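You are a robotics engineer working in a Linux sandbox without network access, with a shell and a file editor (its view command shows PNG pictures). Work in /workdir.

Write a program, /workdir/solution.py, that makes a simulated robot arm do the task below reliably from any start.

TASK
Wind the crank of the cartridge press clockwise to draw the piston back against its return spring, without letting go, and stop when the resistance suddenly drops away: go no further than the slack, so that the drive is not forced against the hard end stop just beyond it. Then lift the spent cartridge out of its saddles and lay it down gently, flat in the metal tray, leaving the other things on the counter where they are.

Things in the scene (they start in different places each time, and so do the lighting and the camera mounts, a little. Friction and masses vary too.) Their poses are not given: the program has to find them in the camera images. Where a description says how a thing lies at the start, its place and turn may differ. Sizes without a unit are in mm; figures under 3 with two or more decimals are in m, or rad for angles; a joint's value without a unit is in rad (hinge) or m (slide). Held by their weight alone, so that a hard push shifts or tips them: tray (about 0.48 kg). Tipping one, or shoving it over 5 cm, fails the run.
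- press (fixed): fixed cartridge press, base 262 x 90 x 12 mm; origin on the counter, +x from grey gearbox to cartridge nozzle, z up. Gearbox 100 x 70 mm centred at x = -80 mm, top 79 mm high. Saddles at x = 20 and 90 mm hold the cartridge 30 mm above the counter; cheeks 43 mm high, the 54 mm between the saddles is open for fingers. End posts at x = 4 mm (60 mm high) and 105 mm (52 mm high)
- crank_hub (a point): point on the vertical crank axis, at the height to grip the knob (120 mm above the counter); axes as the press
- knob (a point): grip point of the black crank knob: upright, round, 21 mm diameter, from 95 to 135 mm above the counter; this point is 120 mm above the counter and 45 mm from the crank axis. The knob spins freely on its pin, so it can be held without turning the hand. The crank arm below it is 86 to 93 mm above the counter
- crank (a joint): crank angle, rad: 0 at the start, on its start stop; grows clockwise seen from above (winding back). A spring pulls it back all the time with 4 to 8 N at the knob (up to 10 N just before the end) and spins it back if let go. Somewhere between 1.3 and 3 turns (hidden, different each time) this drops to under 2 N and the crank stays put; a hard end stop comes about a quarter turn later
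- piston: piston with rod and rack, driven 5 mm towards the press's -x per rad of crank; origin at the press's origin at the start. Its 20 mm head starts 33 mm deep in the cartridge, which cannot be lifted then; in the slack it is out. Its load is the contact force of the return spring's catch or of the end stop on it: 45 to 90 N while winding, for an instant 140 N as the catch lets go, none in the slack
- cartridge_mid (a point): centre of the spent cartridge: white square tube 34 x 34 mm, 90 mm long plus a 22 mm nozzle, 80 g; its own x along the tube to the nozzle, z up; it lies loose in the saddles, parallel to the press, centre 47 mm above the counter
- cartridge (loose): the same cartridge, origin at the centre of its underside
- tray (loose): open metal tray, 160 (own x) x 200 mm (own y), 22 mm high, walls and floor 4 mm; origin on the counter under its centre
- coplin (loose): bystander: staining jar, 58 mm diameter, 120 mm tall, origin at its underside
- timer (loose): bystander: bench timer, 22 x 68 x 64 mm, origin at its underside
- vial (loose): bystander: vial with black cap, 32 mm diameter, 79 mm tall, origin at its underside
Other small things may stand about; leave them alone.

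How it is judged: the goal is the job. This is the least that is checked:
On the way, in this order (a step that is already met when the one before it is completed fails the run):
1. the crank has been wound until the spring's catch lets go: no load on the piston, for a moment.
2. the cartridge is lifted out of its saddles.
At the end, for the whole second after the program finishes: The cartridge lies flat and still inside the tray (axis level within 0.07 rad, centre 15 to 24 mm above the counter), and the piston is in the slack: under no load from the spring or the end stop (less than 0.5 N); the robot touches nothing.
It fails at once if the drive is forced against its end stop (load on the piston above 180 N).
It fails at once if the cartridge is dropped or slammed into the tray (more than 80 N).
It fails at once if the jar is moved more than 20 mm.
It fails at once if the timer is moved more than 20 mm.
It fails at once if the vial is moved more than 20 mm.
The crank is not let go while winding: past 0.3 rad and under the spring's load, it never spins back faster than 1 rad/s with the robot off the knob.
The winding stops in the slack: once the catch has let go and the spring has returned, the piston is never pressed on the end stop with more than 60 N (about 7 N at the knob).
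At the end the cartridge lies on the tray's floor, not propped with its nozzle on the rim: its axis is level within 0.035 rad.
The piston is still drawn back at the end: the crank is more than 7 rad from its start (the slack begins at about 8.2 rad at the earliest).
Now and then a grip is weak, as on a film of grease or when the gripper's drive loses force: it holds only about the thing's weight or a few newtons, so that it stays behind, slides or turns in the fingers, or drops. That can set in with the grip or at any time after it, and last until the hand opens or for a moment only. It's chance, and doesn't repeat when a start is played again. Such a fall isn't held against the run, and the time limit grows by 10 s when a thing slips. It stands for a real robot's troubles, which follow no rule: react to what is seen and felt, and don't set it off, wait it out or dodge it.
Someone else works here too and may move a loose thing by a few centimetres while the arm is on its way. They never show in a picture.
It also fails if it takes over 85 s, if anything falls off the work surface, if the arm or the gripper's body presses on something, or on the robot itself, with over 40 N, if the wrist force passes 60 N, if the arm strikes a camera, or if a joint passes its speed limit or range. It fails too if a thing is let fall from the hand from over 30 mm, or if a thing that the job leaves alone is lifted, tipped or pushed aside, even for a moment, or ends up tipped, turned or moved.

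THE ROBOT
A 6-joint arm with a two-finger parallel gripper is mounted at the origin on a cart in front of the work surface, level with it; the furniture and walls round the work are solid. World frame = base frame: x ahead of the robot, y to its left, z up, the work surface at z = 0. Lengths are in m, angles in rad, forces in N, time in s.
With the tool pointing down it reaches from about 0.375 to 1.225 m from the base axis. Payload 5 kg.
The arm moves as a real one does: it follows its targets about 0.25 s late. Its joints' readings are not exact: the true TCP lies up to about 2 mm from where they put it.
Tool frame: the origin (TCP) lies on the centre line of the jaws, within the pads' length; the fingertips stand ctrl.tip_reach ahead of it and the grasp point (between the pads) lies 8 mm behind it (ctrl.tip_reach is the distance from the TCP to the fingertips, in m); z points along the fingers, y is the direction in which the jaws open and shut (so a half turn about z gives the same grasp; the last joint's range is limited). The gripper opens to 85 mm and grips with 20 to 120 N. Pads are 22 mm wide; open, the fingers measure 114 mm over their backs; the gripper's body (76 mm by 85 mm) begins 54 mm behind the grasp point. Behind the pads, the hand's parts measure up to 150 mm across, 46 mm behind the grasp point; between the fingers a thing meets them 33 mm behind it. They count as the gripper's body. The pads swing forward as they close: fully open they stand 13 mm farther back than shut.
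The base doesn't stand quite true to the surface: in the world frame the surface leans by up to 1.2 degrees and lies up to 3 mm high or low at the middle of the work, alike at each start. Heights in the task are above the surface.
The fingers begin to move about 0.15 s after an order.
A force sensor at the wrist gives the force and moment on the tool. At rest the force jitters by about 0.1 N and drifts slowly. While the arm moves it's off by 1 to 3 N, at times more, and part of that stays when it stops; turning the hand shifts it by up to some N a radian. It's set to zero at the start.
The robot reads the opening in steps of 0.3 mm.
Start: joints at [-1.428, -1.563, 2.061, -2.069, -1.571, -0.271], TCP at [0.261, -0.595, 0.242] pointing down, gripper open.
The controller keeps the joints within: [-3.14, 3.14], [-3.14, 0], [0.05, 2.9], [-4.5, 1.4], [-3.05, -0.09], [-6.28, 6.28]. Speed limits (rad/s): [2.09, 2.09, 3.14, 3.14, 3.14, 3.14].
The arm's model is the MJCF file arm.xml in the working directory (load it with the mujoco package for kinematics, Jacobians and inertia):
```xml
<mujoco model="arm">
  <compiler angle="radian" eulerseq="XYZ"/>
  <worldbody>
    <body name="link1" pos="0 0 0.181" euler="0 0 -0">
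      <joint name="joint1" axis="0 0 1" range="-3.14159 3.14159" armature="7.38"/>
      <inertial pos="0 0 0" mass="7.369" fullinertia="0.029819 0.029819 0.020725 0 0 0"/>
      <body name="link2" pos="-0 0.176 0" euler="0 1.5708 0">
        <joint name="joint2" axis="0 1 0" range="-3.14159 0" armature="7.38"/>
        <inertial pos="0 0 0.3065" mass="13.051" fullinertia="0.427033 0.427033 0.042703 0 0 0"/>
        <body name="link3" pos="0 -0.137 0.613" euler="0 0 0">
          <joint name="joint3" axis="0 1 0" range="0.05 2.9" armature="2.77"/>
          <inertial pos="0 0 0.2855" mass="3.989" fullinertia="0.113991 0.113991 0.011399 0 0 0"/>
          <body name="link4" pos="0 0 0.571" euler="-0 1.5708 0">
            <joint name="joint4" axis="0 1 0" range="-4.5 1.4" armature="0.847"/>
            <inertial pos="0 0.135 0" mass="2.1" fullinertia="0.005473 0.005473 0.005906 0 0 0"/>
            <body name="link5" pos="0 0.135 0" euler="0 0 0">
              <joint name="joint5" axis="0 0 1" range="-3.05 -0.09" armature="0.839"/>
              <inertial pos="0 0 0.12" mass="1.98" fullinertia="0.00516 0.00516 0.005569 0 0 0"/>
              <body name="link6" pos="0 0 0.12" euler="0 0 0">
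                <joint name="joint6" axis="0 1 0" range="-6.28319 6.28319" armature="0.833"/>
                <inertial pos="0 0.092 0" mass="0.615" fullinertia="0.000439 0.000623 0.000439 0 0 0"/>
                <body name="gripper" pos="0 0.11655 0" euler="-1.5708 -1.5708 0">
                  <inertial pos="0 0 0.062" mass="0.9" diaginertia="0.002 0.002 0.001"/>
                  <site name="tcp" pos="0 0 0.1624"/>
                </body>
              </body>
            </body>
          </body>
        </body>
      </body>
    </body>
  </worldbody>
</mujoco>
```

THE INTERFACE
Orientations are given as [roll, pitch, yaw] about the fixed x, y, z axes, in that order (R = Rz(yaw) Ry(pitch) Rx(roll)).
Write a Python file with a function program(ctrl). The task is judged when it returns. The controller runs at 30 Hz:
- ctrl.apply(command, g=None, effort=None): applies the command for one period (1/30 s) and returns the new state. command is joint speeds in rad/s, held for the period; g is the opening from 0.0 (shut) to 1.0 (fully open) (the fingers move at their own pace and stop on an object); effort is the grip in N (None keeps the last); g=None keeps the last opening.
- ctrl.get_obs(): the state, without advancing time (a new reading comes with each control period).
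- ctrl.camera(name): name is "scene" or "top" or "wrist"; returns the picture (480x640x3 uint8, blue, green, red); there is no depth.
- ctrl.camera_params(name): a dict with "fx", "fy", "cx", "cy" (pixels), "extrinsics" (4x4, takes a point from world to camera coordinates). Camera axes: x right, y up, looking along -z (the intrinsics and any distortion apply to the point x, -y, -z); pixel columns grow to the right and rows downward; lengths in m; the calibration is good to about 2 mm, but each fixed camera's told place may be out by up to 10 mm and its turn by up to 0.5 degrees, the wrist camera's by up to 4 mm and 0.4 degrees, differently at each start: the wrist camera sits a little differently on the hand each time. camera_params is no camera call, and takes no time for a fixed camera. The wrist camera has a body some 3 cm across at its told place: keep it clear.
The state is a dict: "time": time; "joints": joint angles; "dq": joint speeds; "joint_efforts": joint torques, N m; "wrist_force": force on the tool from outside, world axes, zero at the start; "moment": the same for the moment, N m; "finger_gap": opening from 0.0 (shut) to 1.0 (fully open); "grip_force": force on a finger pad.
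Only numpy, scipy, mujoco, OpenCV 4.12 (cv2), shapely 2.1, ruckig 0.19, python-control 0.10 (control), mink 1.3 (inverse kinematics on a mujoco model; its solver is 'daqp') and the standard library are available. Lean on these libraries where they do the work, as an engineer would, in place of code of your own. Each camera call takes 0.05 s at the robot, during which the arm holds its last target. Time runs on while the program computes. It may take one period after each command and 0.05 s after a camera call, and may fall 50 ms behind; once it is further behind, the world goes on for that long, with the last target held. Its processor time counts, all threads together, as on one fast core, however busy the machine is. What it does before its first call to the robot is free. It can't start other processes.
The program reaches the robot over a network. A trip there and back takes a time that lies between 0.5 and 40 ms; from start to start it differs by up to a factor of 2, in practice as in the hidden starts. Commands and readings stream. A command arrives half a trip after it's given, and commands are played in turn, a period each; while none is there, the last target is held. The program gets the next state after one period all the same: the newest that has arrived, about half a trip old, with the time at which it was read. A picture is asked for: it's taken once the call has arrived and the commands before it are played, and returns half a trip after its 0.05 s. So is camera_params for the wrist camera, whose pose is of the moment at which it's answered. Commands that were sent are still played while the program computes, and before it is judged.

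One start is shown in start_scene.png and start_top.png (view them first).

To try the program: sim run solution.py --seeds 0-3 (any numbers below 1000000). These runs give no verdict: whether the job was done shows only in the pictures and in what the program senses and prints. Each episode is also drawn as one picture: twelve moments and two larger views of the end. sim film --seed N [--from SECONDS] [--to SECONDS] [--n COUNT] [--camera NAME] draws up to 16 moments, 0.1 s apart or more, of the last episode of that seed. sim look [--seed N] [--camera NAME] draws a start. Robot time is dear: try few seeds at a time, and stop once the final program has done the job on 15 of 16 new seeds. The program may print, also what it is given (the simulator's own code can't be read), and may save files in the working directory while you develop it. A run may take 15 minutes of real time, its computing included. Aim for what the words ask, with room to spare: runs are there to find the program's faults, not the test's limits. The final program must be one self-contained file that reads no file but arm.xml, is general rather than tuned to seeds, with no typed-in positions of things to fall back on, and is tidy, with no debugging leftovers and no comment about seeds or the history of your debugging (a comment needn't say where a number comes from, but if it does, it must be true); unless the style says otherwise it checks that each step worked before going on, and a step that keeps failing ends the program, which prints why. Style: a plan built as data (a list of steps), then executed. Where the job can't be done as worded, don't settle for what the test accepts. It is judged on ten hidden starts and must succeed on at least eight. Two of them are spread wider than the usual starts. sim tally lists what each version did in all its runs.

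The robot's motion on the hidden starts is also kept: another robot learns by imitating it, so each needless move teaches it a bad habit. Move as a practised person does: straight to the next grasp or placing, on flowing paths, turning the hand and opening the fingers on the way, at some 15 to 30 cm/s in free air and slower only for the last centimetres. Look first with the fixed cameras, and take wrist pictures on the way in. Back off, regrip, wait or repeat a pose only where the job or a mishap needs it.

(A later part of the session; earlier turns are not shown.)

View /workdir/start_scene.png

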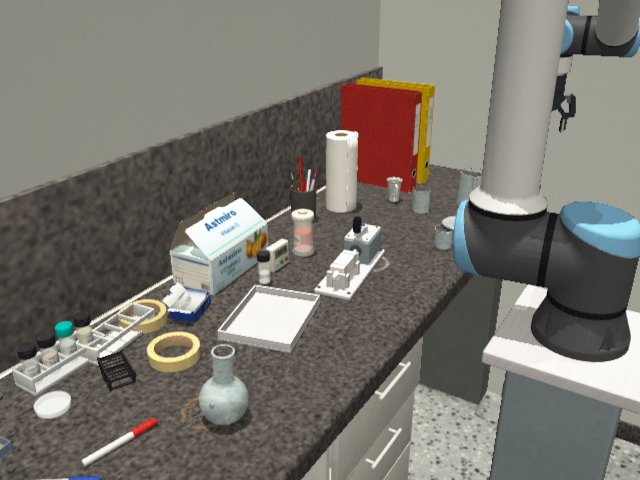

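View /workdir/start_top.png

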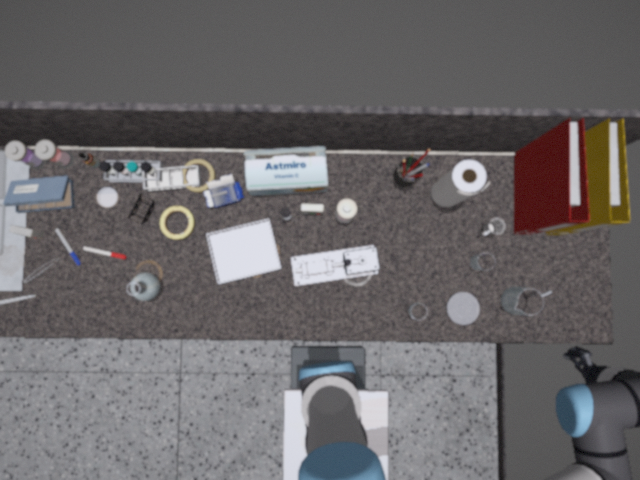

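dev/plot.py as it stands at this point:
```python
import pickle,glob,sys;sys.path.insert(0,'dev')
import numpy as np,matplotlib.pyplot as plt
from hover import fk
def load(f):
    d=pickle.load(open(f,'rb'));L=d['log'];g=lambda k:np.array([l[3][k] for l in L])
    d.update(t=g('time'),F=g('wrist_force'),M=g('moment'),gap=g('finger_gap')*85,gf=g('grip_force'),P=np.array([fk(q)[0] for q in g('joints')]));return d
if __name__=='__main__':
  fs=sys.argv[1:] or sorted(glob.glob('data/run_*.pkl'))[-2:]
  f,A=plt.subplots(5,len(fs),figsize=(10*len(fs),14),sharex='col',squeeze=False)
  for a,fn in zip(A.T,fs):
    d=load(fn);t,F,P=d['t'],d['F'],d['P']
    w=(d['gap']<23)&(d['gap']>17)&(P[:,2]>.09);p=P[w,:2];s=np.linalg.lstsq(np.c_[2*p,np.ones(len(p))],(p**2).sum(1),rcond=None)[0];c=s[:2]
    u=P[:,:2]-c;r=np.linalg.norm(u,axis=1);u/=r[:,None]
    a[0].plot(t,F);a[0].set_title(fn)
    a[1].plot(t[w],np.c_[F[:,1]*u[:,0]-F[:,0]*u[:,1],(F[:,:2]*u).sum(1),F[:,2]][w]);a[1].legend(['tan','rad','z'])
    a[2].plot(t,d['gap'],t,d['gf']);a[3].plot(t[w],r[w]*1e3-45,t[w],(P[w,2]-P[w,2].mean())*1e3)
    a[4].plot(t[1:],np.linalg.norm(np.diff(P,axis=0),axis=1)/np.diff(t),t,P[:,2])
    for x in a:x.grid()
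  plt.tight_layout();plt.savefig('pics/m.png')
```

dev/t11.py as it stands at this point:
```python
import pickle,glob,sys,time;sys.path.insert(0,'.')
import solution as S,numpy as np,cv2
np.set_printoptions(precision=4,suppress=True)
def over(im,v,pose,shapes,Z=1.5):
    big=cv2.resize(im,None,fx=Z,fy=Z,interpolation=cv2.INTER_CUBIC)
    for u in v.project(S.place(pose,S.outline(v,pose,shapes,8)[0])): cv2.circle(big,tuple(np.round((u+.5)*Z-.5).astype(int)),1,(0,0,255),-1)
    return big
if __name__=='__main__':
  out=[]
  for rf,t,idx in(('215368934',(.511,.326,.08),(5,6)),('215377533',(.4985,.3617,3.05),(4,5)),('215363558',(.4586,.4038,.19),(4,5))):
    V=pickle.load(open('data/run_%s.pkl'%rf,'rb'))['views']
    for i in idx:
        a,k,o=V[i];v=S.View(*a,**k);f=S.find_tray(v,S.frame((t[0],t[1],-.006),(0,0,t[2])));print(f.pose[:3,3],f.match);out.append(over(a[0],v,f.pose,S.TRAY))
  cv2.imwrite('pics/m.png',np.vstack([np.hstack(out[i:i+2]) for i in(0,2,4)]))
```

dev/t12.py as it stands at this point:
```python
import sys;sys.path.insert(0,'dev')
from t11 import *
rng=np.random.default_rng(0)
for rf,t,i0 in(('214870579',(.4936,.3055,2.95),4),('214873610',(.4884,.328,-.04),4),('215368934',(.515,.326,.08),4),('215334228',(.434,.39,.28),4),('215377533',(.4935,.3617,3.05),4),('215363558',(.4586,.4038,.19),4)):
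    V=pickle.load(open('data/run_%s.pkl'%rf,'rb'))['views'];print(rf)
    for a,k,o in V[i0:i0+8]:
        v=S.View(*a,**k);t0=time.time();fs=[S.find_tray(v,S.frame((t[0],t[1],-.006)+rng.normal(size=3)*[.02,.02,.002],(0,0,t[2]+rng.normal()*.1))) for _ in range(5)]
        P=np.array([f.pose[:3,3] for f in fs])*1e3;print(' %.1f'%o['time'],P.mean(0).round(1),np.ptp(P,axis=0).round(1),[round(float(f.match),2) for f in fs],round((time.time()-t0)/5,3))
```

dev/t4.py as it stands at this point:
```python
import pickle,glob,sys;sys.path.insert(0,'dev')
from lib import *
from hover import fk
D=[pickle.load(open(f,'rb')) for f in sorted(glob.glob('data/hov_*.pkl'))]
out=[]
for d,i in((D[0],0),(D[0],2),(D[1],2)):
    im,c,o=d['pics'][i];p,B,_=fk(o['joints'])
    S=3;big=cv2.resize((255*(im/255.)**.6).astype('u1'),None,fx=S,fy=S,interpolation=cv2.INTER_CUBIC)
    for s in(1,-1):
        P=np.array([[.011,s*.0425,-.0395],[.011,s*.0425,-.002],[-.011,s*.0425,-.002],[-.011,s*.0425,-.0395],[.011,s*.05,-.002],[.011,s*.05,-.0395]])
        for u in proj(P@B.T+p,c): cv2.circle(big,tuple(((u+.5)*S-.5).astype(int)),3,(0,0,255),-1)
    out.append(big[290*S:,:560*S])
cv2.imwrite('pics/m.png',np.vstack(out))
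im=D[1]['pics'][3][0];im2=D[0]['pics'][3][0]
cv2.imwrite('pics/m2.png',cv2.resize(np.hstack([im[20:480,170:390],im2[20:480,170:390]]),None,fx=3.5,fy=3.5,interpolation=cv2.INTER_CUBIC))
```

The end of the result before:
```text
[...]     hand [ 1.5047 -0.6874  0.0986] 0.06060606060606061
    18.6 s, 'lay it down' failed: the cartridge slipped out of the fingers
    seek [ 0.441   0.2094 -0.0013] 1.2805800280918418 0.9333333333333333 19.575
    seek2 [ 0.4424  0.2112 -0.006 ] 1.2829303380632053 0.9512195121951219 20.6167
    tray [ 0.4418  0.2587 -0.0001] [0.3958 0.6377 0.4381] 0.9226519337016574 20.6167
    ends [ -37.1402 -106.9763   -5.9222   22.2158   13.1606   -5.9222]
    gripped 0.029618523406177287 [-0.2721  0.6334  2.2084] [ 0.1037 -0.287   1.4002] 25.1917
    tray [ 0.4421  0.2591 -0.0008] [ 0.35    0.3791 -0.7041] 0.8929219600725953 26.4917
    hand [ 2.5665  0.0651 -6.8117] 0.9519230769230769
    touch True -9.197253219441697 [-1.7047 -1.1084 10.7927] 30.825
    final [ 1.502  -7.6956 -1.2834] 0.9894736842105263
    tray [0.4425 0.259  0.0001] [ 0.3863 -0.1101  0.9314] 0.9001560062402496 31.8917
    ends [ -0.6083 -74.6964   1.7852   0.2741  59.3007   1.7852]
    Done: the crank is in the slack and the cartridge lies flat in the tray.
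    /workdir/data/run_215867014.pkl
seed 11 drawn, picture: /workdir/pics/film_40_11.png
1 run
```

```bash
cd /workdir; cat > dev/v2.py <<'E'
import pickle,sys,numpy as np,cv2
rows=[]
for arg in sys.argv[1:]:
    rf,ts=arg.split(':');V=pickle.load(open('data/run_%s.pkl'%rf,'rb'))['views']
    for t in map(float,ts.split(',')):
        a,k,o=min(V,key=lambda v:abs(v[2]['time']-t));im=a[0].copy();cv2.putText(im,'%s %.1f'%(rf,o['time']),(5,20),0,.7,(0,255,0),2);rows.append(im)
while len(rows)%3: rows.append(0*rows[0])
cv2.imwrite('pics/m2.png',np.vstack([np.hstack(rows[i:i+3]) for i in range(0,len(rows),3)]))
E
python dev/v2.py 215763201:2.6,15.6,25.8 215818105:17.4,19.2,23.5 215867014:2.6,20.6,25.2; python dev/plot.py data/run_215712209.pkl data/run_215763201.pkl; sim film --seed 8 --from 6.4 --to 8.0 --n 16 --camera wrist
```

View /workdir/pics/m2.png

View /workdir/pics/m.png

```text
picture: /workdir/pics/part_0_8.png
```

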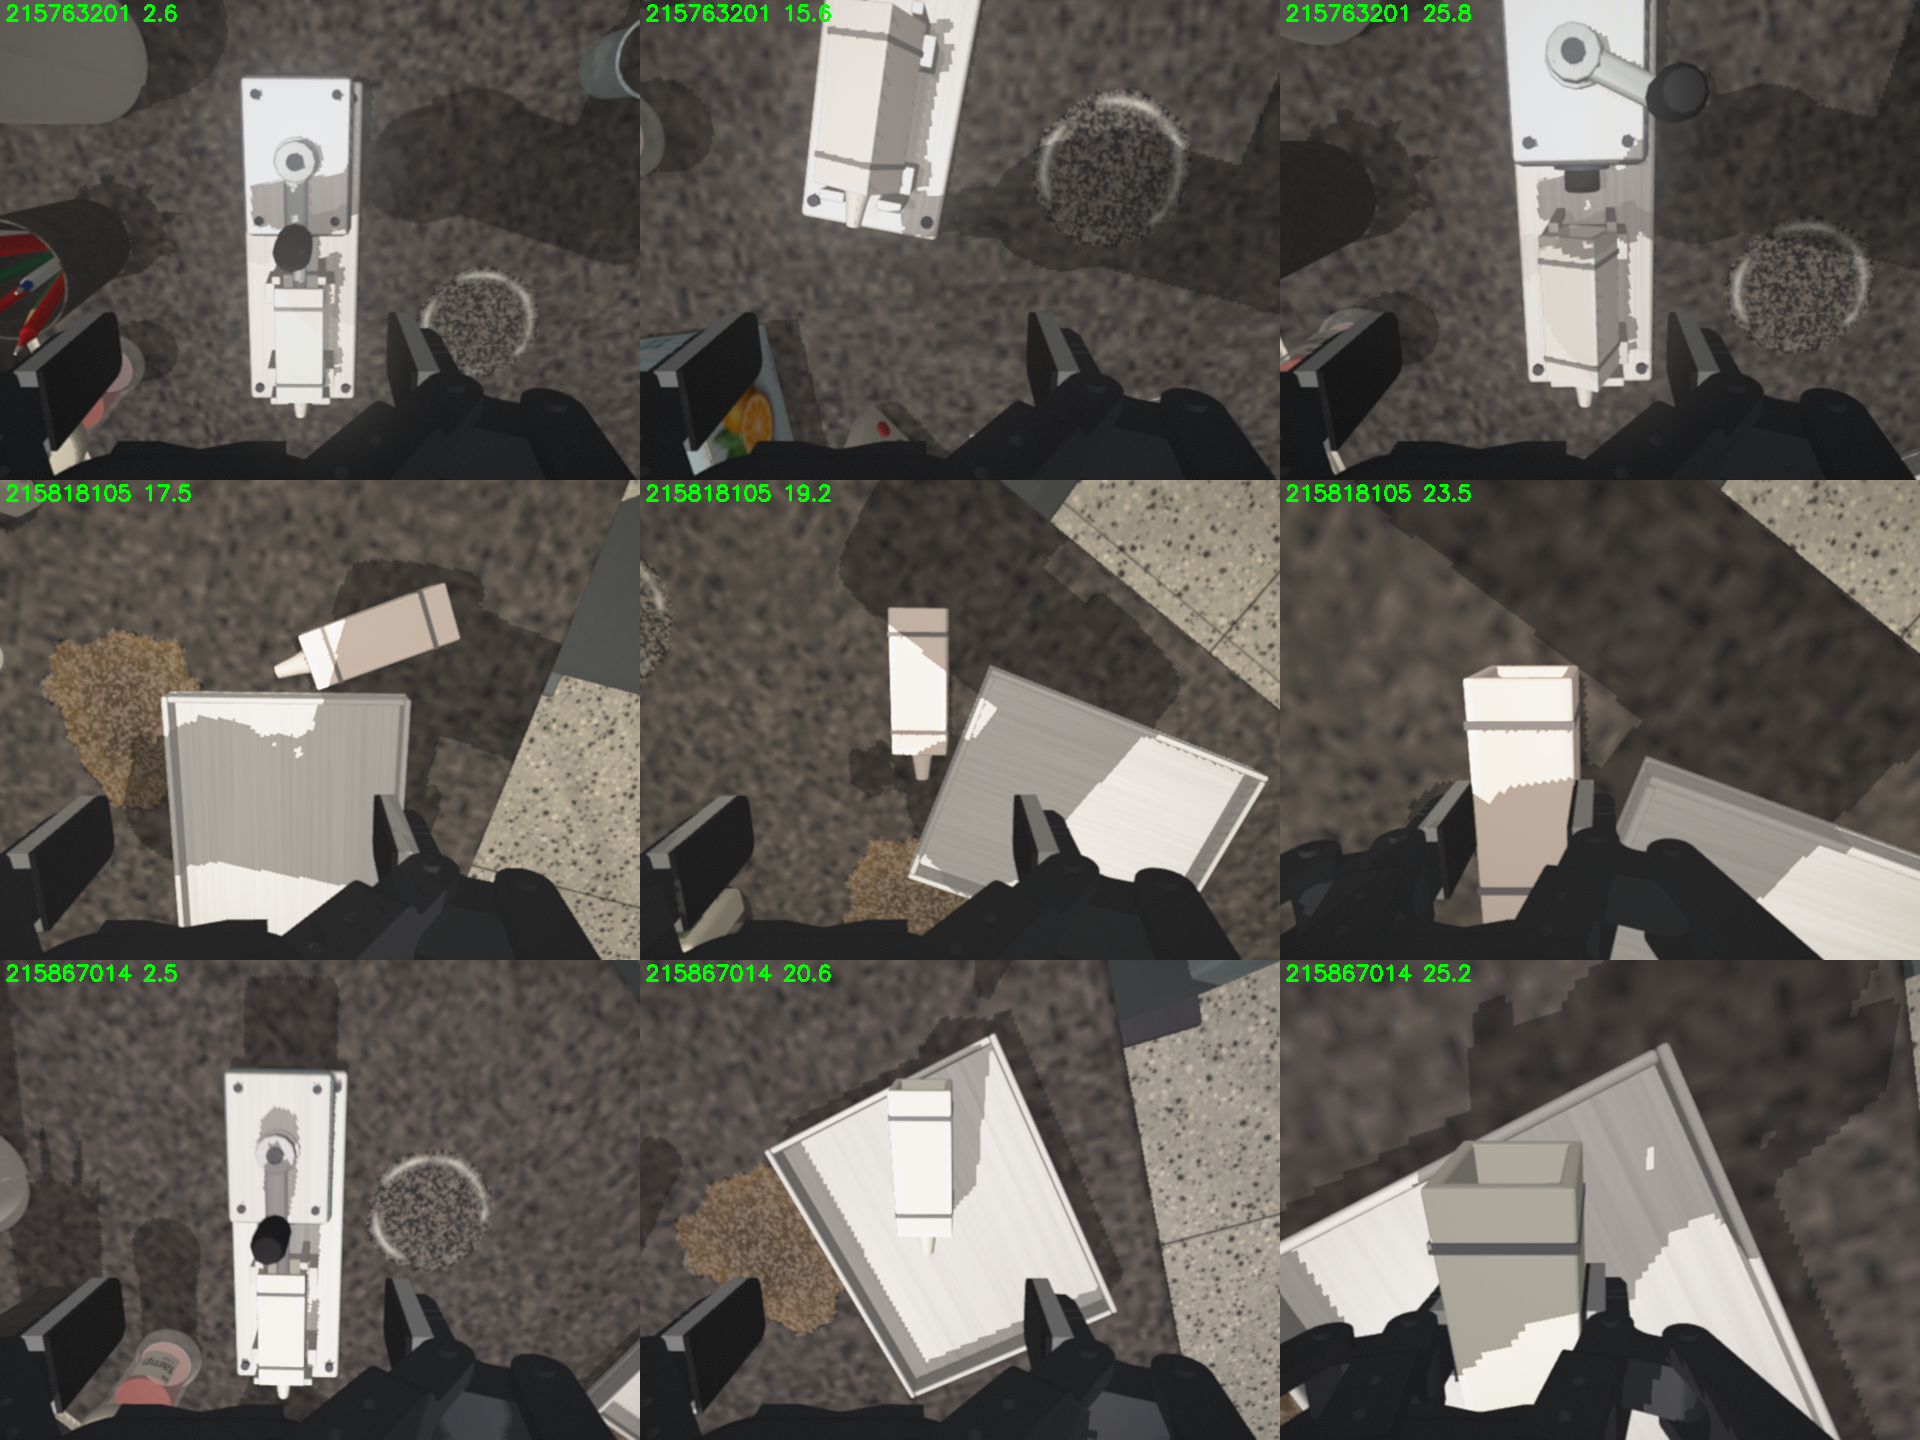

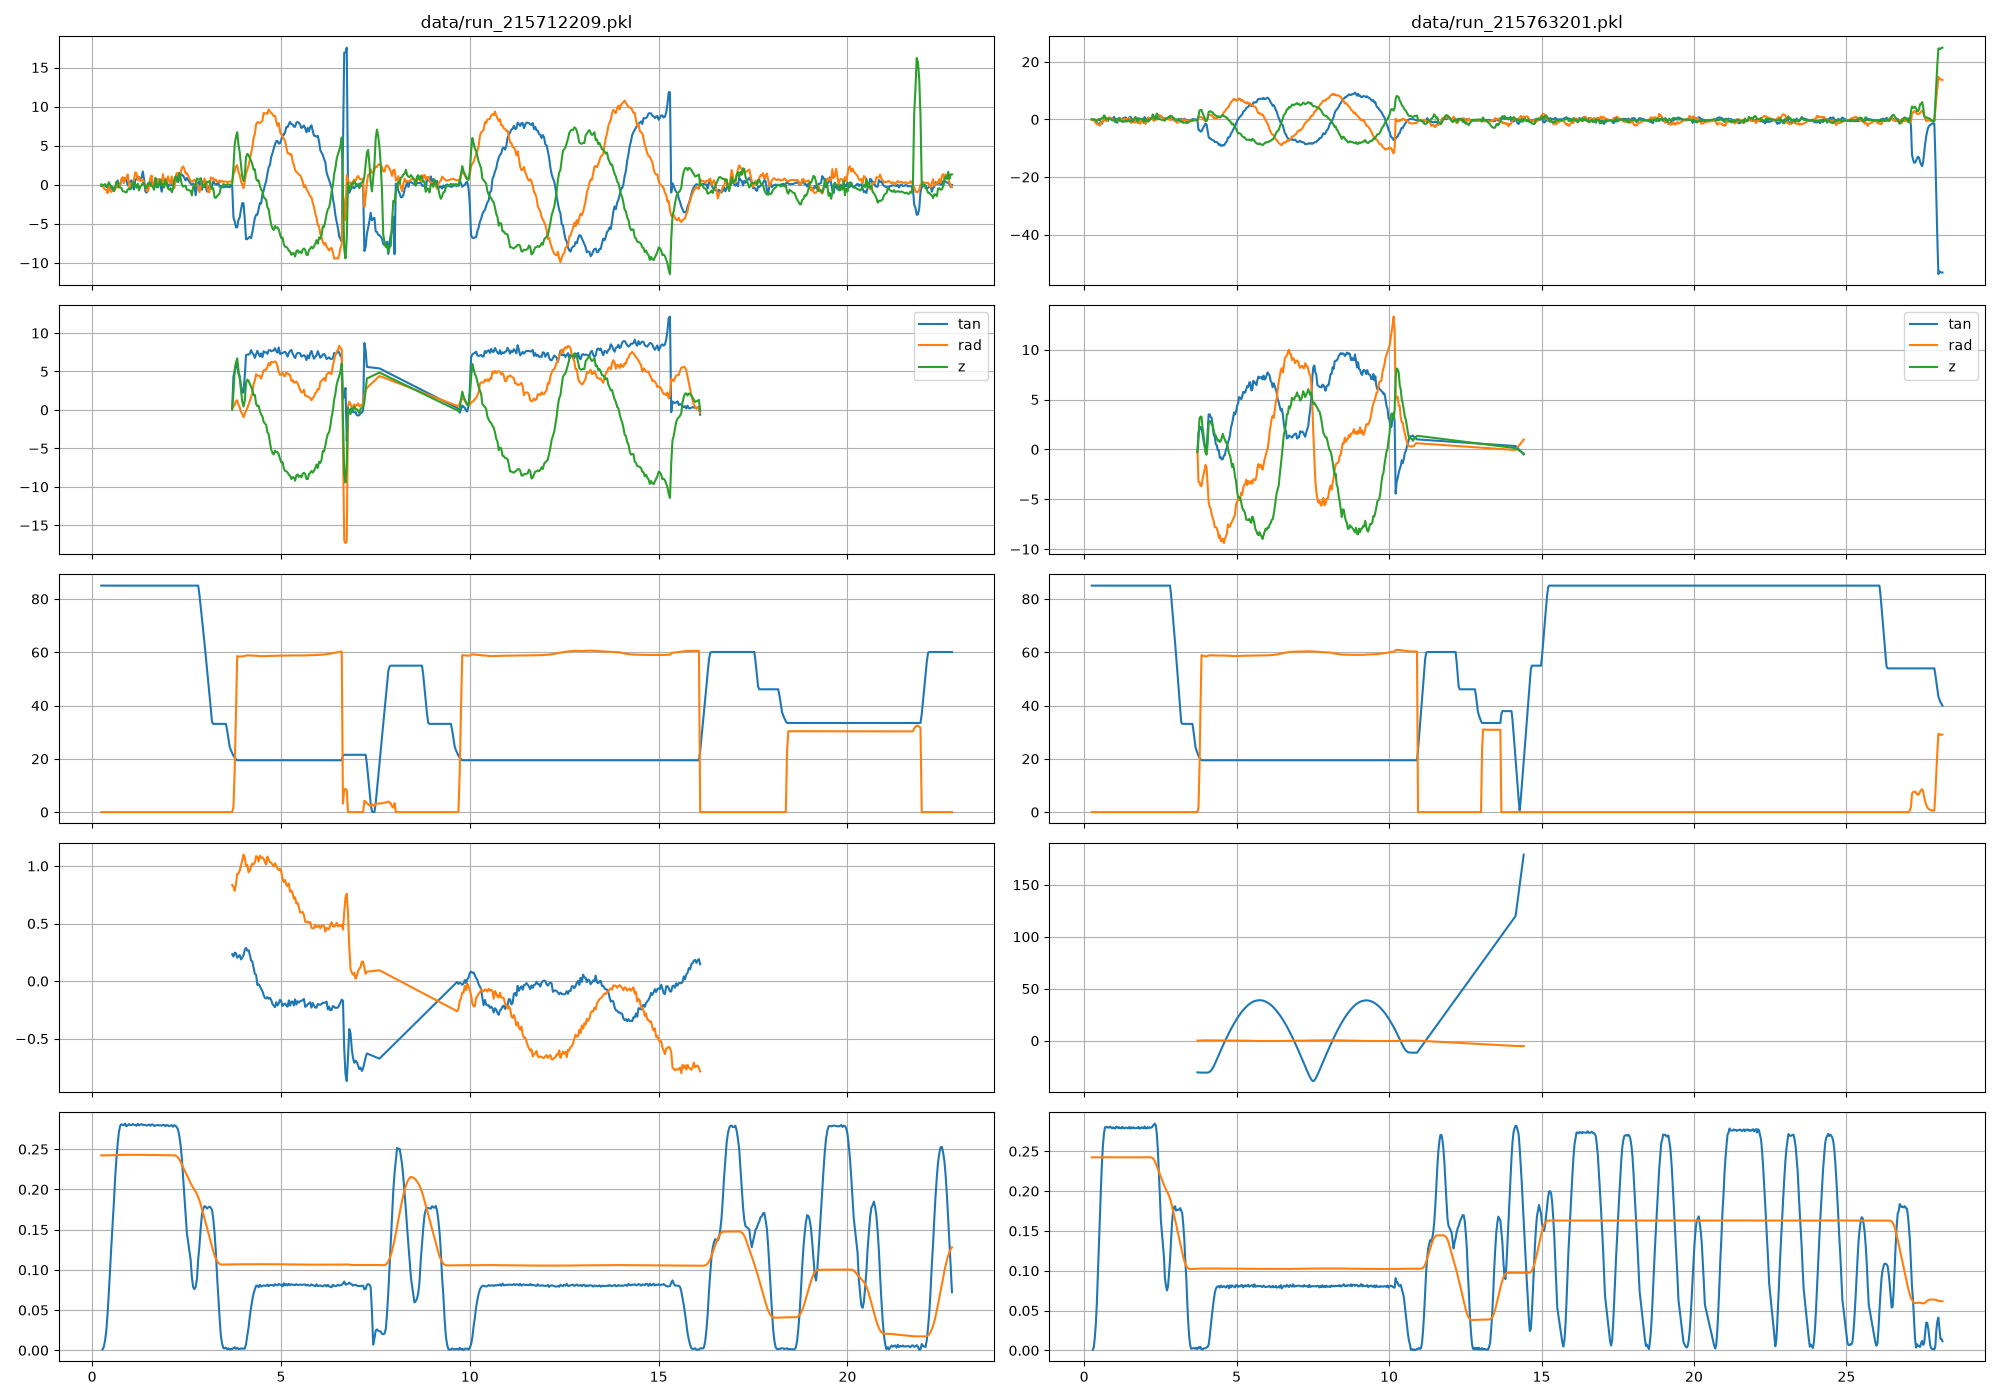

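```bash
cd /workdir; cat > dev/t14.py <<'E'
import sys;sys.path.insert(0,'dev')
from t11 import *
V=[];seen=[]
for rf in sorted(glob.glob('data/run*'))[2:]:
    vs=pickle.load(open(rf,'rb'))['views'];a,k,o=[v for v in vs if .05<v[2]['time']<1 and v[0][1]['fx']>450][0];p=S.find_on_counter(S.View(*a,**k))[0].pose
    if any(np.linalg.norm(p[:3,3]-s)<.002 for s in seen): continue
    seen.append(p[:3,3].copy());a,k,o=[v for v in vs if v[2]['time']>1.5][0];v=S.View(*a,**k);V.append((v,S.find_press(v,p).pose,a[0]))
lid=S.box((-130,-30),(-35,35),(12,79));load=S.box((0,122),(-26,26),(12,64))
base=[S.Shape(1,[S.PRESS_BASE],[lid,load])]
basetop=[S.Shape(1,[S.box((-130.5,130.5),(-45,45),(12,))],[lid,load])]
out=[]
for name,sh,sp in(('all',S.PRESS_BODY+S.PRESS_SCREWS,.02),('base',basetop+S.PRESS_SCREWS,.02),('screws',S.PRESS_SCREWS,.02),('base tight',basetop+S.PRESS_SCREWS,.003)):
    R=[]
    for v,p,im in V:
        q=S.frame(S.place(p,[0,0,.06])-[0,0,.06],(0,0,S.heading(p)))
        f=S.fit(v,q,sh,[.01]*3+[sp,sp,.02],(5,3,2));R.append(np.r_[S.place(f.pose,S.SADDLES)*1e3,np.degrees(f.pose[:2,2]),f.match])
        if name=='base': out.append(over(im,v,f.pose,sh,2.5)[150:1100,500:980])
    R=np.array(R);A=np.c_[R[:,:2],np.ones(len(R))];c=np.linalg.lstsq(A,R[:,2],rcond=None)[0];print(name,c,(R[:,2]-A@c).round(1),R[:,3:5].mean(0),R[:,3:5].std(0),R[:,5].round(2))
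cv2.imwrite('pics/m.png',np.vstack([np.hstack(out[:4]),np.hstack(out[-4:])]))
E
python dev/t14.py
```

View /workdir/pics/m.png

```text
all [-0.0101 -0.0074 28.8861] [ 2.2  0.5 -1.5  1.   0.  -0.7  0.3 -0.2 -1.8  0.2] [-0.134  -0.1058] [0.2757 0.6651] [0.95 0.99 0.93 0.98 0.93 0.93 0.9  0.85 0.95 0.78]
base [-0.0093 -0.0022 29.3564] [ 1.7  0.1 -0.7  0.4 -0.1  0.6 -0.2 -1.1 -0.7 -0.2] [-0.2403 -0.4288] [0.1655 0.1967] [0.96 0.98 0.95 0.97 0.98 0.96 0.99 0.97 0.97 0.96]
screws [-0.0015  0.0038 25.9832] [ 1.3  0.2 -0.8  0.2  0.3  0.3 -0.2 -0.6 -0.8  0. ] [-0.1479 -0.3463] [0.0945 0.1109] [0.97 0.98 0.92 0.97 0.99 0.97 1.   0.95 0.97 0.96]
base tight [-0.008  -0.0036 28.1183] [ 1.   0.4 -0.4 -0.1 -0.5  0.2  0.1 -0.9 -0.2  0.4] [-0.0337 -0.0191] [0.0329 0.0181] [0.96 0.98 0.94 0.96 0.88 0.93 0.97 0.95 0.97 0.96]
```

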